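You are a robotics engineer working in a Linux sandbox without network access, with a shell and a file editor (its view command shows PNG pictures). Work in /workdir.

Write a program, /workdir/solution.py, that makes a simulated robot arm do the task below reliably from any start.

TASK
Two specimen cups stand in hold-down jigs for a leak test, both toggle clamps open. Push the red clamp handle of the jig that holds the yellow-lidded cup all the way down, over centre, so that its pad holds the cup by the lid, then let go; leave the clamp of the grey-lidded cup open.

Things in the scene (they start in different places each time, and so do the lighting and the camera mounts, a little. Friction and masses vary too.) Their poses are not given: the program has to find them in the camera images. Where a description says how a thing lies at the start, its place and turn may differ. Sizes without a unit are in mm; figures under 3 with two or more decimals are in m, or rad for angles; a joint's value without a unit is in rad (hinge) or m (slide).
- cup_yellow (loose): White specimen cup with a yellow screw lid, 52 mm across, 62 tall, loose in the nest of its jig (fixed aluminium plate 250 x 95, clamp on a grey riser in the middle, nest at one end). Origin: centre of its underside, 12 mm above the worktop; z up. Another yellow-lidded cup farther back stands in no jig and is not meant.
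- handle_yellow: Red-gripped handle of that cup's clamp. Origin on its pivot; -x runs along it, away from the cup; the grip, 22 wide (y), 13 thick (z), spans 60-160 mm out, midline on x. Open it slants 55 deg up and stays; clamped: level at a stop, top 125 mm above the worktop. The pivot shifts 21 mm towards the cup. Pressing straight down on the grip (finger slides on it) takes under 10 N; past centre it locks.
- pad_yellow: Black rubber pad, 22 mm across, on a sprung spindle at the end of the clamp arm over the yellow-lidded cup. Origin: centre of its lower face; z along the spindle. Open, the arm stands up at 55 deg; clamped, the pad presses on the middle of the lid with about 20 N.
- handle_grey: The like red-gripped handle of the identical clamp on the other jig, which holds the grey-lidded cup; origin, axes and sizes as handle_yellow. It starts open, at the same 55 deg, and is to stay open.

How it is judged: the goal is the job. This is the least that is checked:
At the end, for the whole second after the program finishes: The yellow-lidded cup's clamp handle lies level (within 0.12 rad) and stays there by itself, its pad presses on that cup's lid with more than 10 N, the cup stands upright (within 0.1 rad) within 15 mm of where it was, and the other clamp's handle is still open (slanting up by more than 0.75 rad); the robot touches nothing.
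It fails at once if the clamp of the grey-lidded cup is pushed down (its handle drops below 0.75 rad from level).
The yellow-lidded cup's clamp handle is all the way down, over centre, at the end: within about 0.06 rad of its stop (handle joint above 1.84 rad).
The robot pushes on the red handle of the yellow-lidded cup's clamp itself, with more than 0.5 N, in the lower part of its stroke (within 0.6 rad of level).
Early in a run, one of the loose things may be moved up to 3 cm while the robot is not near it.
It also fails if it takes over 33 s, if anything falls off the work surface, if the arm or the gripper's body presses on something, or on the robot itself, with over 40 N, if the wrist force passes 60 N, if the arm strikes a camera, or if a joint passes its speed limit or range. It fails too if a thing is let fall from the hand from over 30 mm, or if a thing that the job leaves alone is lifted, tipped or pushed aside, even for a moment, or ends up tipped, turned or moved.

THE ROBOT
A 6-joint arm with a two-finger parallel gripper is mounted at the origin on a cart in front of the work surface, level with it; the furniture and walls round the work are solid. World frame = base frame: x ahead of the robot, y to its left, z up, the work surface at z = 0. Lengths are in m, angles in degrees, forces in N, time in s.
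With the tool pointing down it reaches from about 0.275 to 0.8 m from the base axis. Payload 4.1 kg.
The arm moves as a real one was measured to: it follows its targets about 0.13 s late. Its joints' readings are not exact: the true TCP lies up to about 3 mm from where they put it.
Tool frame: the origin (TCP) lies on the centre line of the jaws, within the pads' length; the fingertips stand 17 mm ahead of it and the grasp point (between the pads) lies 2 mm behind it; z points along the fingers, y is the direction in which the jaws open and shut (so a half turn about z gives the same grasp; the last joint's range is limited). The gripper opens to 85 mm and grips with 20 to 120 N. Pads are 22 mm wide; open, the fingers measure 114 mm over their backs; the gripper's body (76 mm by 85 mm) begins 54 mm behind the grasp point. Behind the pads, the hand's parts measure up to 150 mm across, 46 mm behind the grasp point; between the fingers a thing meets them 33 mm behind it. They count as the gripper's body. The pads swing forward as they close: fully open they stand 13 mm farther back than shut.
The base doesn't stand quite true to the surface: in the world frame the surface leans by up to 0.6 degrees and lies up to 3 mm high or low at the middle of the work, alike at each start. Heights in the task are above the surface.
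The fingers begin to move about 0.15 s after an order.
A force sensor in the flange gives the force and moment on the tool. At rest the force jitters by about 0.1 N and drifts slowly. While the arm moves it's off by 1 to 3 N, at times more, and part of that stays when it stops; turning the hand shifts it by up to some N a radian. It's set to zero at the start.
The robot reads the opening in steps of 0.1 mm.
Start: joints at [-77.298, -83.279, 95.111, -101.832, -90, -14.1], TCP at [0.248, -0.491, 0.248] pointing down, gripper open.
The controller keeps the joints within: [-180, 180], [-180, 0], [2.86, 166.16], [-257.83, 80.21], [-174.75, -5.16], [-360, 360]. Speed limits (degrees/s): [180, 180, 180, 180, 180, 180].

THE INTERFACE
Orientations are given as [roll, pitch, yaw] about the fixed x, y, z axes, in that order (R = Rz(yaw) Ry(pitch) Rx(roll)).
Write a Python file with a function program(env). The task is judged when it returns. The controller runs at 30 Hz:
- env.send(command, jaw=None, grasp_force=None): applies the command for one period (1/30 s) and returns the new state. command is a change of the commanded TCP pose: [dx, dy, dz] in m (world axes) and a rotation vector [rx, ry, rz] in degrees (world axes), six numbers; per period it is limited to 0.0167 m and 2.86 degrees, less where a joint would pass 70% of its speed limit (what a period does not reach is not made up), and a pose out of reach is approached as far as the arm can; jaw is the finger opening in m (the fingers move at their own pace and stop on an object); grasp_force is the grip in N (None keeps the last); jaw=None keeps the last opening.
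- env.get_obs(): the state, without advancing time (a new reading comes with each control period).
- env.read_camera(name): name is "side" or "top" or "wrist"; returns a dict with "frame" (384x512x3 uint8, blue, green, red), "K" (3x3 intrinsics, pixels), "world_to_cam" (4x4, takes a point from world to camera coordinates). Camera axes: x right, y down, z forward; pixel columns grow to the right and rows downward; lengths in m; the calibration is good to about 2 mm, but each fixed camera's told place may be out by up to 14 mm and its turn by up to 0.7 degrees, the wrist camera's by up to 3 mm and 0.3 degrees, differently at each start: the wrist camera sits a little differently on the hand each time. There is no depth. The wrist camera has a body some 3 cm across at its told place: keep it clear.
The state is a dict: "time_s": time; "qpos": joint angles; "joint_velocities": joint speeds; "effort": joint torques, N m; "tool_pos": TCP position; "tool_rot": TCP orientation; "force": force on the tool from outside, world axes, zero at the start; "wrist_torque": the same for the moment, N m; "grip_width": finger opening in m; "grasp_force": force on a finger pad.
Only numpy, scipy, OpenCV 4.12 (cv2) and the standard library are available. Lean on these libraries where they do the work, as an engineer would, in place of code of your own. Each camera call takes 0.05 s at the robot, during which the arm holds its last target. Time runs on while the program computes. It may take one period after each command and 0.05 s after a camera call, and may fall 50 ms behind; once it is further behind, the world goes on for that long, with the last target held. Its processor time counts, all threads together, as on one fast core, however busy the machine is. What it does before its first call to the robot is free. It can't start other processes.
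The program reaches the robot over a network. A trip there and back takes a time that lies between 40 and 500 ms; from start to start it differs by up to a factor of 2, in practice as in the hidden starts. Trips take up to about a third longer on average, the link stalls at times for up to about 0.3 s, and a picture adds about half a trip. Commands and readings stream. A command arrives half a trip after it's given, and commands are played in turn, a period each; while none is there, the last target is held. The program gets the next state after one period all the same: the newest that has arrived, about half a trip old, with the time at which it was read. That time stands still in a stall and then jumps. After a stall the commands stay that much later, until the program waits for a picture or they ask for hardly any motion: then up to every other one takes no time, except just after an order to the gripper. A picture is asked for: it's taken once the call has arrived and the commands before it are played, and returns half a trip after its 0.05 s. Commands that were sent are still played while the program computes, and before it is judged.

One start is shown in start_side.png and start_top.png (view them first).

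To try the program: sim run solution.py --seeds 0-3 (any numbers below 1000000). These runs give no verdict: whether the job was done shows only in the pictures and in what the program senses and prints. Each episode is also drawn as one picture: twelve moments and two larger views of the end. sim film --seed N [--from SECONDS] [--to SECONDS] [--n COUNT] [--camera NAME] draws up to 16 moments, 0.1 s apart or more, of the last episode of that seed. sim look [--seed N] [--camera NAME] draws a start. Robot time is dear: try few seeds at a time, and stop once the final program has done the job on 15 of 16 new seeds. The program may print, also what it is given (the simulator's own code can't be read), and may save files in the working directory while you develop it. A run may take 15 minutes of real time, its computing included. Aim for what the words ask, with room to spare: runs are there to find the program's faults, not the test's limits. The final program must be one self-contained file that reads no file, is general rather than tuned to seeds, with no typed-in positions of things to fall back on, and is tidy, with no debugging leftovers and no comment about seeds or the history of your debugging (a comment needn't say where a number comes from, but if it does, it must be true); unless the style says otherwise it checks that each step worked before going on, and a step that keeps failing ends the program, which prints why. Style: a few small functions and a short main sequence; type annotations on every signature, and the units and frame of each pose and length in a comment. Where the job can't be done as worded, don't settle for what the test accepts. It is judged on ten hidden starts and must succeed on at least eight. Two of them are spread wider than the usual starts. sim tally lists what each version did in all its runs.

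View /workdir/start_side.png

View /workdir/start_top.png

```bash
cd /workdir; ls -la; sim --help; sim run --help; sim look --help; sim film --help; nproc
```

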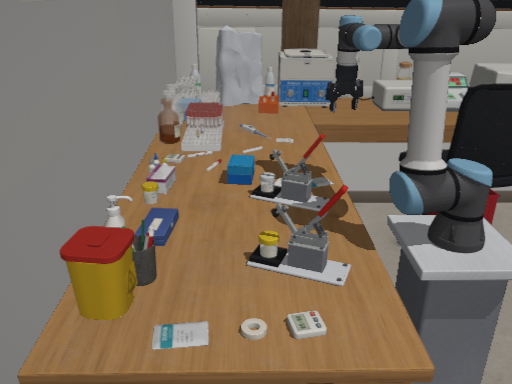

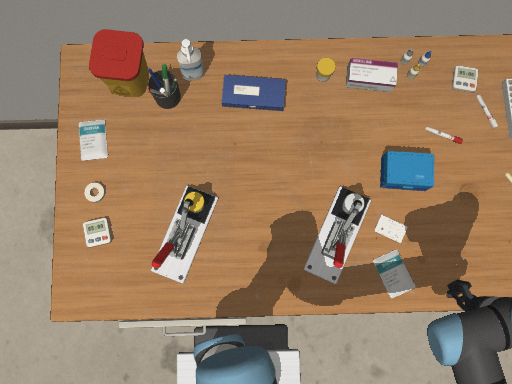

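```text
total 532
drwxr-xr-x  3 agent agent   4096 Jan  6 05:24 .
drwxr-xr-x 23 root  root    4096 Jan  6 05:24 ..
drwxr-xr-x  2 agent agent   4096 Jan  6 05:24 pics
-rw-r--r--  1 agent agent 234894 Jan  1  1970 start_side.png
-rw-r--r--  1 agent agent 294378 Jan  1  1970 start_top.png
usage: sim [-h] {run,look,film,tally} ...

positional arguments:
  {run,look,film,tally}

options:
  -h, --help            show this help message and exit
usage: sim run [-h] [--seeds SEEDS] [--film] program

positional arguments:
  program

options:
  -h, --help     show this help message and exit
  --seeds SEEDS
  --film
usage: sim look [-h] [--seed SEED] [--camera CAMERA]

options:
  -h, --help       show this help message and exit
  --seed SEED
  --camera CAMERA
usage: sim film [-h] [--seed SEED] [--from START] [--to STOP] [--n N]
                [--camera CAMERA]

options:
  -h, --help       show this help message and exit
  --seed SEED
  --from START
  --to STOP
  --n N
  --camera CAMERA
4
```

```bash
cd /workdir; for s in 1 2 3 4 5 6 7 8; do sim look --seed $s --camera top;  done; sim look --seed 1; sim look --seed 1 --camera wrist; ls pics; python3 -c "import cv2,scipy,sys;print(cv2.__version__,scipy.__version__,sys.version)"
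```

```text
picture: /workdir/pics/look_1.png
picture: /workdir/pics/look_2.png
picture: /workdir/pics/look_3.png
picture: /workdir/pics/look_4.png
picture: /workdir/pics/look_5.png
picture: /workdir/pics/look_6.png
picture: /workdir/pics/look_7.png
picture: /workdir/pics/look_8.png
picture: /workdir/pics/look_9.png
picture: /workdir/pics/look_10.png
look_1.png
look_10.png
look_2.png
look_3.png
look_4.png
look_5.png
look_6.png
look_7.png
look_8.png
look_9.png
4.12.0 1.16.1 3.13.15 (main, Aug  5 2026, 12:25:43) [GCC 15.3.0]
```

```bash
cd /workdir; python3 -c "
import cv2,numpy as np
I=[cv2.imread(f'pics/look_{i}.png') for i in range(1,11)];print([i.shape for i in I])
I=[cv2.resize(i,(512,384)) for i in I]+[np.zeros((384,512,3),'uint8')]*2
cv2.imwrite('m.png',np.vstack([np.hstack(I[k:k+3]) for k in range(0,12,3)]))"
```

View /workdir/m.png

```text
[(384, 512, 3), (384, 512, 3), (384, 512, 3), (384, 512, 3), (384, 512, 3), (384, 512, 3), (384, 512, 3), (384, 512, 3), (384, 512, 3), (384, 512, 3)]
```

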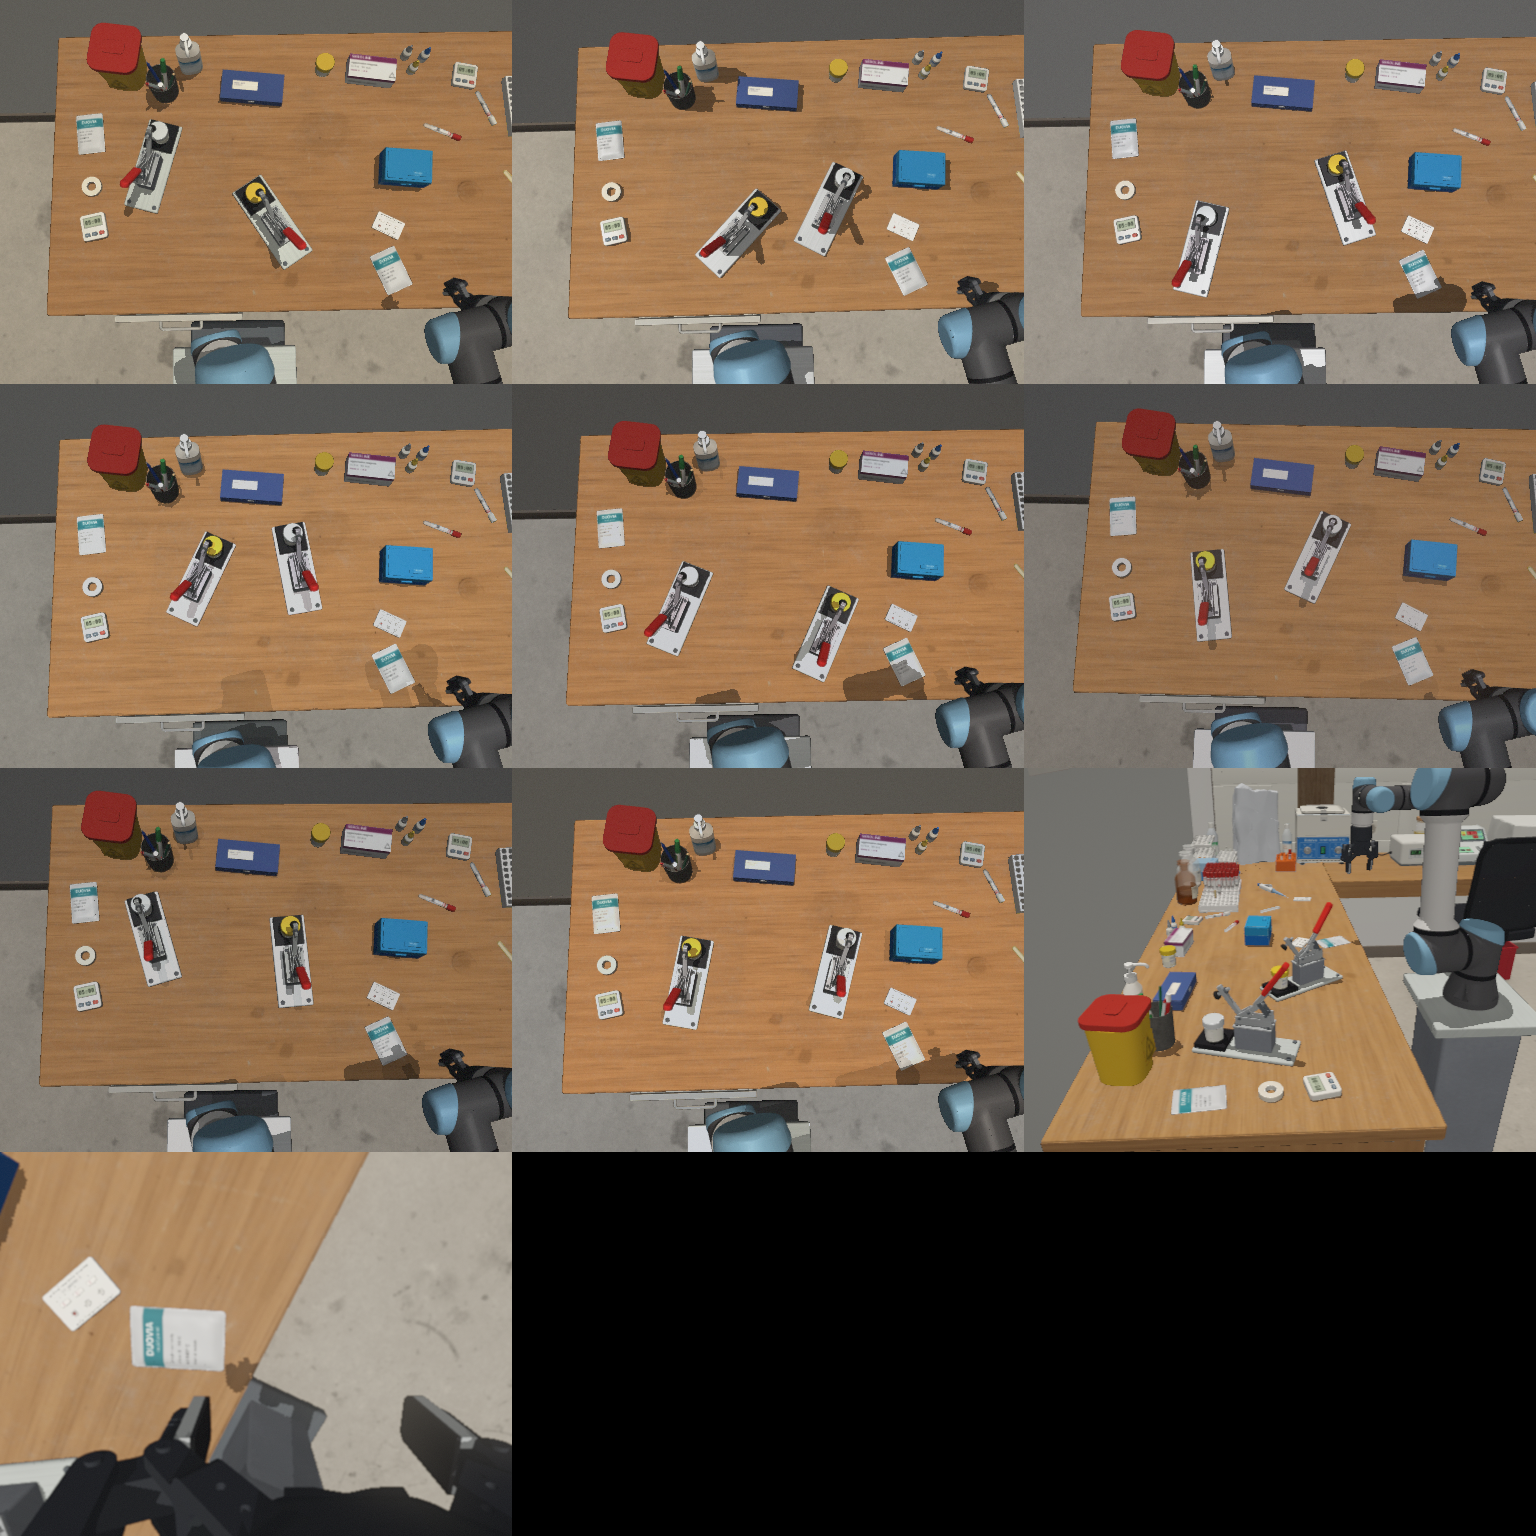

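```bash
cd /workdir; mkdir -p d; cat > probe.py <<'E'
import numpy as np, pickle, time, glob
def program(env):
    np.set_printoptions(precision=4,suppress=True)
    o=env.get_obs(); print(o)
    D={'obs':o}
    for n in ['top','side','wrist']:
        c=env.read_camera(n); D[n]=c
        print(n,c['K'],np.linalg.inv(c['world_to_cam']),env.get_obs()['time_s'], c.keys())
    pickle.dump(D,open(f"d/start_{len(glob.glob('d/start_*'))}.pkl",'wb'))
E
sim run probe.py --seeds 1-2; ls d
```

```text
seed 1: ran (1.65 s)
  peaks (forces smoothed over 0.04 s; joint_speed as a share of its limit): {'wrist_N': 0.01, 'joint_speed': 0.0}
  printed:
    {'time_s': 0.0, 'qpos': array([ -77.2977,  -83.2794,   95.1108, -101.8322,  -90.0002,  -14.1003]), 'joint_velocities': array([-0.0184,  0.0386, -0.1206, -0.0198,  0.1837,  0.1492]), 'effort': array([  0.1373, -28.0716, -22.6727,  -2.5155,   0.011 ,   0.0034]), 'tool_pos': array([ 0.248 , -0.4909,  0.2483]), 'tool_rot': array([179.9996,  -0.0008, -63.1975]), 'force': array([0., 0., 0.]), 'wrist_torque': array([0.0074, 0.0049, 0.0028]), 'grasp_force': 0.0, 'grip_width': 0.085396}
    top [[521.4578   0.     248.4261]
     [  0.     521.4578 196.4368]
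     [  0.       0.       1.    ]] [[-0.0188 -0.9875  0.1567  0.3128]
     [-0.9998  0.0184 -0.0037 -0.0219]
     [ 0.0008 -0.1568 -0.9876  1.3984]
     [ 0.      0.      0.      1.    ]] 0.0917 dict_keys(['frame', 'K', 'world_to_cam'])
    side [[474.8251   0.     258.8485]
     [  0.     474.8251 193.6478]
     [  0.       0.       1.    ]] [[-0.999   0.0205 -0.0398  0.586 ]
     [ 0.0447  0.4291 -0.9021  1.1669]
     [-0.0014 -0.903  -0.4296  0.6849]
     [ 0.      0.      0.      1.    ]] 0.2167 dict_keys(['frame', 'K', 'world_to_cam'])
    wrist [[315.7577   0.     255.0513]
     [  0.     315.7577 193.7976]
     [  0.       0.       1.    ]] [[-0.8921 -0.4362 -0.1177  0.2997]
     [-0.4518  0.862   0.2298 -0.5382]
     [ 0.0012  0.2582 -0.9661  0.3748]
     [ 0.      0.      0.      1.    ]] 0.3333 dict_keys(['frame', 'K', 'world_to_cam'])
seed 2: ran (1.63 s)
  peaks (forces smoothed over 0.04 s; joint_speed as a share of its limit): {'wrist_N': 0.01, 'joint_speed': 0.0}
  printed:
    {'time_s': 0.0, 'qpos': array([ -77.297 ,  -83.2794,   95.1115, -101.8316,  -90.0002,  -14.1003]), 'joint_velocities': array([-0.0393, -0.0663,  0.1295,  0.0478,  0.1023, -0.1207]), 'effort': array([  0.1365, -28.0748, -22.6746,  -2.5161,   0.0074,  -0.0026]), 'tool_pos': array([ 0.248 , -0.4909,  0.2483]), 'tool_rot': array([179.9999,   0.0005, -63.1968]), 'force': array([0., 0., 0.]), 'wrist_torque': array([-0.0001,  0.0011,  0.0008]), 'grasp_force': 0.0, 'grip_width': 0.085396}
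    top [[521.4578   0.     248.4261]
     [  0.     521.4578 196.4368]
     [  0.       0.       1.    ]] [[-0.0303 -0.9833  0.1795  0.3062]
     [-0.9995  0.0312  0.0022 -0.0331]
     [-0.0078 -0.1794 -0.9838  1.4362]
     [ 0.      0.      0.      1.    ]] 0.0917 dict_keys(['frame', 'K', 'world_to_cam'])
    side [[474.8251   0.     258.8485]
     [  0.     474.8251 193.6478]
     [  0.       0.       1.    ]] [[-0.9992  0.0344 -0.0184  0.5933]
     [ 0.0315  0.4315 -0.9016  1.1668]
     [-0.0231 -0.9014 -0.4323  0.6814]
     [ 0.      0.      0.      1.    ]] 0.2083 dict_keys(['frame', 'K', 'world_to_cam'])
    wrist [[315.7577   0.     255.0513]
     [  0.     315.7577 193.7976]
     [  0.       0.       1.    ]] [[-0.8921 -0.4362 -0.1177  0.2997]
     [-0.4518  0.862   0.2298 -0.5382]
     [ 0.0012  0.2582 -0.9661  0.3748]
     [ 0.      0.      0.      1.    ]] 0.3167 dict_keys(['frame', 'K', 'world_to_cam'])
2 run
start_0.pkl
start_1.pkl
```

```bash
cd /workdir; cat > t1.py <<'E'
import cv2,numpy as np,pickle
def masks(f):
    h=cv2.cvtColor(f,cv2.COLOR_BGR2HSV)
    red=cv2.inRange(h,(0,150,50),(5,255,255))|cv2.inRange(h,(172,150,50),(180,255,255))
    yel=cv2.inRange(h,(20,130,70),(35,255,255))
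    return red,yel
def bp(c,uv,z):
    T=np.linalg.inv(c['world_to_cam']);d=T[:3,:3]@np.linalg.solve(c['K'],[*uv,1]);return T[:3,3]+d*(z-T[2,3])/d[2]
if __name__=='__main__':
  rows=[]
  for i in range(2):
    D=pickle.load(open(f'd/start_{i}.pkl','rb'));c=D['top']
    for m,z in zip(masks(c['frame']),(.208,.074)):
        n,l,s,ce=cv2.connectedComponentsWithStats(m)
        for k in range(1,n):
            if s[k,4]>20: print(i,z,s[k],bp(c,ce[k],z).round(3))
    rows.append(np.hstack([cv2.resize(D['top']['frame'][110:290,110:360],None,fx=3,fy=3,interpolation=cv2.INTER_CUBIC),cv2.resize(D['side']['frame'][120:300,140:390],None,fx=3,fy=3,interpolation=cv2.INTER_CUBIC)]))
  cv2.imwrite('m.png',np.vstack(rows))
E
python3 t1.py
```

View /workdir/m.png

```text
0 0.208 [  94   32   52   50 2210] [0.899 0.283 0.208]
0 0.208 [452 136  10   7  44] [ 0.656 -0.542  0.208]
0 0.208 [306 213  14  21 178] [ 0.462 -0.181  0.208]
0 0.208 [188 236  26  21 220] [0.415 0.087 0.208]
0 0.074 [107  57  45  42 628] [0.879 0.276 0.074]
0 0.074 [317  59  19  19 286] [ 0.911 -0.256  0.074]
0 0.074 [413  64   6   7  30] [ 0.904 -0.505  0.074]
0 0.074 [236 197  20  20 259] [ 0.529 -0.025  0.074]
1 0.208 [  87   23   54   52 2363] [0.871 0.293 0.208]
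1 0.208 [452 134   9   7  44] [ 0.635 -0.518  0.208]
1 0.208 [120 168  21  20 214] [0.552 0.249 0.208]
1 0.208 [283 227  23  23 232] [ 0.403 -0.129  0.208]
1 0.074 [ 99  48  48  43 689] [0.853 0.285 0.074]
1 0.074 [315  53  20  20 304] [ 0.883 -0.238  0.074]
1 0.074 [413  60   6   7  33] [ 0.876 -0.482  0.074]
1 0.074 [245 182  21  21 270] [ 0.535 -0.041  0.074]
```

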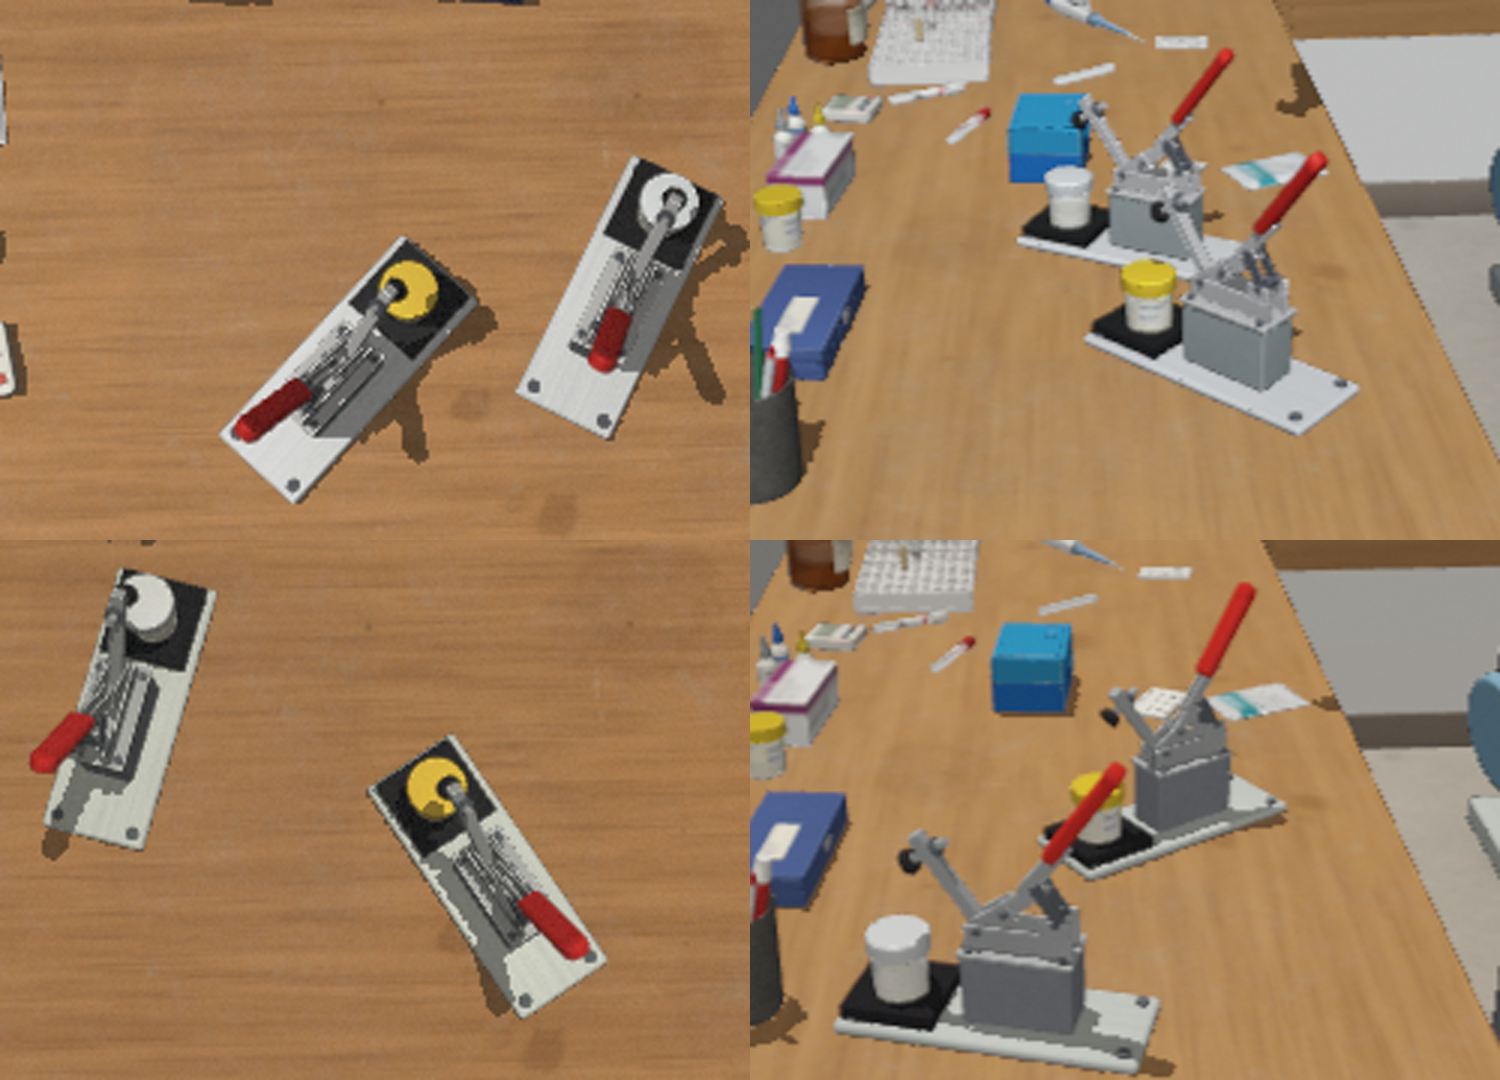

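```bash
cd /workdir; cat > probe2.py <<'E'
import numpy as np, pickle, glob
from scipy.spatial.transform import Rotation as R
def program(env):
    o=env.get_obs(); P=o['tool_pos'].copy(); Q=R.from_euler('xyz',o['tool_rot'],degrees=True)
    def move(p,q,v=.3):
        nonlocal P,Q
        d=np.array(p)-P; r=(q*Q.inv()).as_rotvec(degrees=True)
        n=int(30*1.5*max(np.linalg.norm(d)/v,np.linalg.norm(r)/55))+2
        s=np.linspace(0,1,n+1); s=np.diff(3*s*s-2*s**3)
        for k in s: env.send([*(d*k),*(r*k)],jaw=0)
        P=np.array(p);Q=q
    def down(y): return R.from_euler('xyz',[180,0,y],degrees=True)
    out=[]
    def shot():
        for _ in range(12): env.send([0]*6)
        c=env.read_camera('wrist'); o=env.get_obs(); out.append((c,o)); print(o['time_s'],o['tool_pos']-P,o['force'],o['grip_width'])
    h=np.array([.403,-.129,0]); l=np.array([.535,-.041,0]); u=(l-h)/np.linalg.norm(l-h); yaw=np.degrees(np.arctan2(u[1],u[0])); w=np.array([-u[1],u[0],0]); Z=np.array([0,0,1.])
    move(P+Z*.08,Q)
    for a,b,z,dy in [(0,0,.33,0),(0,0,.29,0),(.06,0,.29,0),(0.05,.06,.29,0),(0.05,-.06,.29,0),(.05,.06,.29,80),(.05,-.06,.29,-80)]:
        move(h+a*u+b*w+z*Z,down(yaw+dy)); shot()
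    pickle.dump(out,open('d/views.pkl','wb'))
E
sim run probe2.py --seeds 1; python3 -c "
import cv2,numpy as np,pickle
V=pickle.load(open('d/views.pkl','rb'));I=[c['frame'] for c,o in V];I+=[I[0]*0]*2
cv2.imwrite('m.png',np.vstack([np.hstack(I[k:k+3]) for k in range(0,9,3)]))"
```

View /workdir/m.png

```text
seed 1: ran (16.38 s)
  peaks (forces smoothed over 0.04 s; joint_speed as a share of its limit): {'wrist_N': 1.59, 'joint_speed': 0.29}
  printed:
    3.6667 [ 2.48953792e-06  3.95430444e-06 -2.14283462e-06] [ 1.62198361e-01  6.38974845e+00 -4.35189917e-03] 0.0
    4.45 [4.84385168e-07 1.60908366e-06 1.12143253e-05] [0.01561668 6.11794041 0.069874  ] 0.0
    5.3333 [-1.00507746e-05  3.83396114e-06 -1.57067268e-05] [0.29252352 6.95026957 0.38556192] 0.0
    6.2167 [ 6.56430370e-06 -2.29584950e-06  6.93559317e-06] [0.41224263 6.15078426 0.00781756] 0.0
    7.4 [-4.21203369e-06  6.24205875e-06 -2.90488672e-06] [ 1.85088987e-01  6.17962168e+00 -3.56989681e-03] 0.0
    10.15 [-1.30878197e-06  1.53996388e-06 -4.82795727e-06] [-4.84537927  6.26023006 -0.16631156] 0.0
    15.0667 [-1.35128296e-06  1.13558149e-06  2.97262029e-06] [0.89495049 2.04991938 0.20688917] 0.0
seed 1 drawn, picture: /workdir/pics/film_3_1.png
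1 run
```

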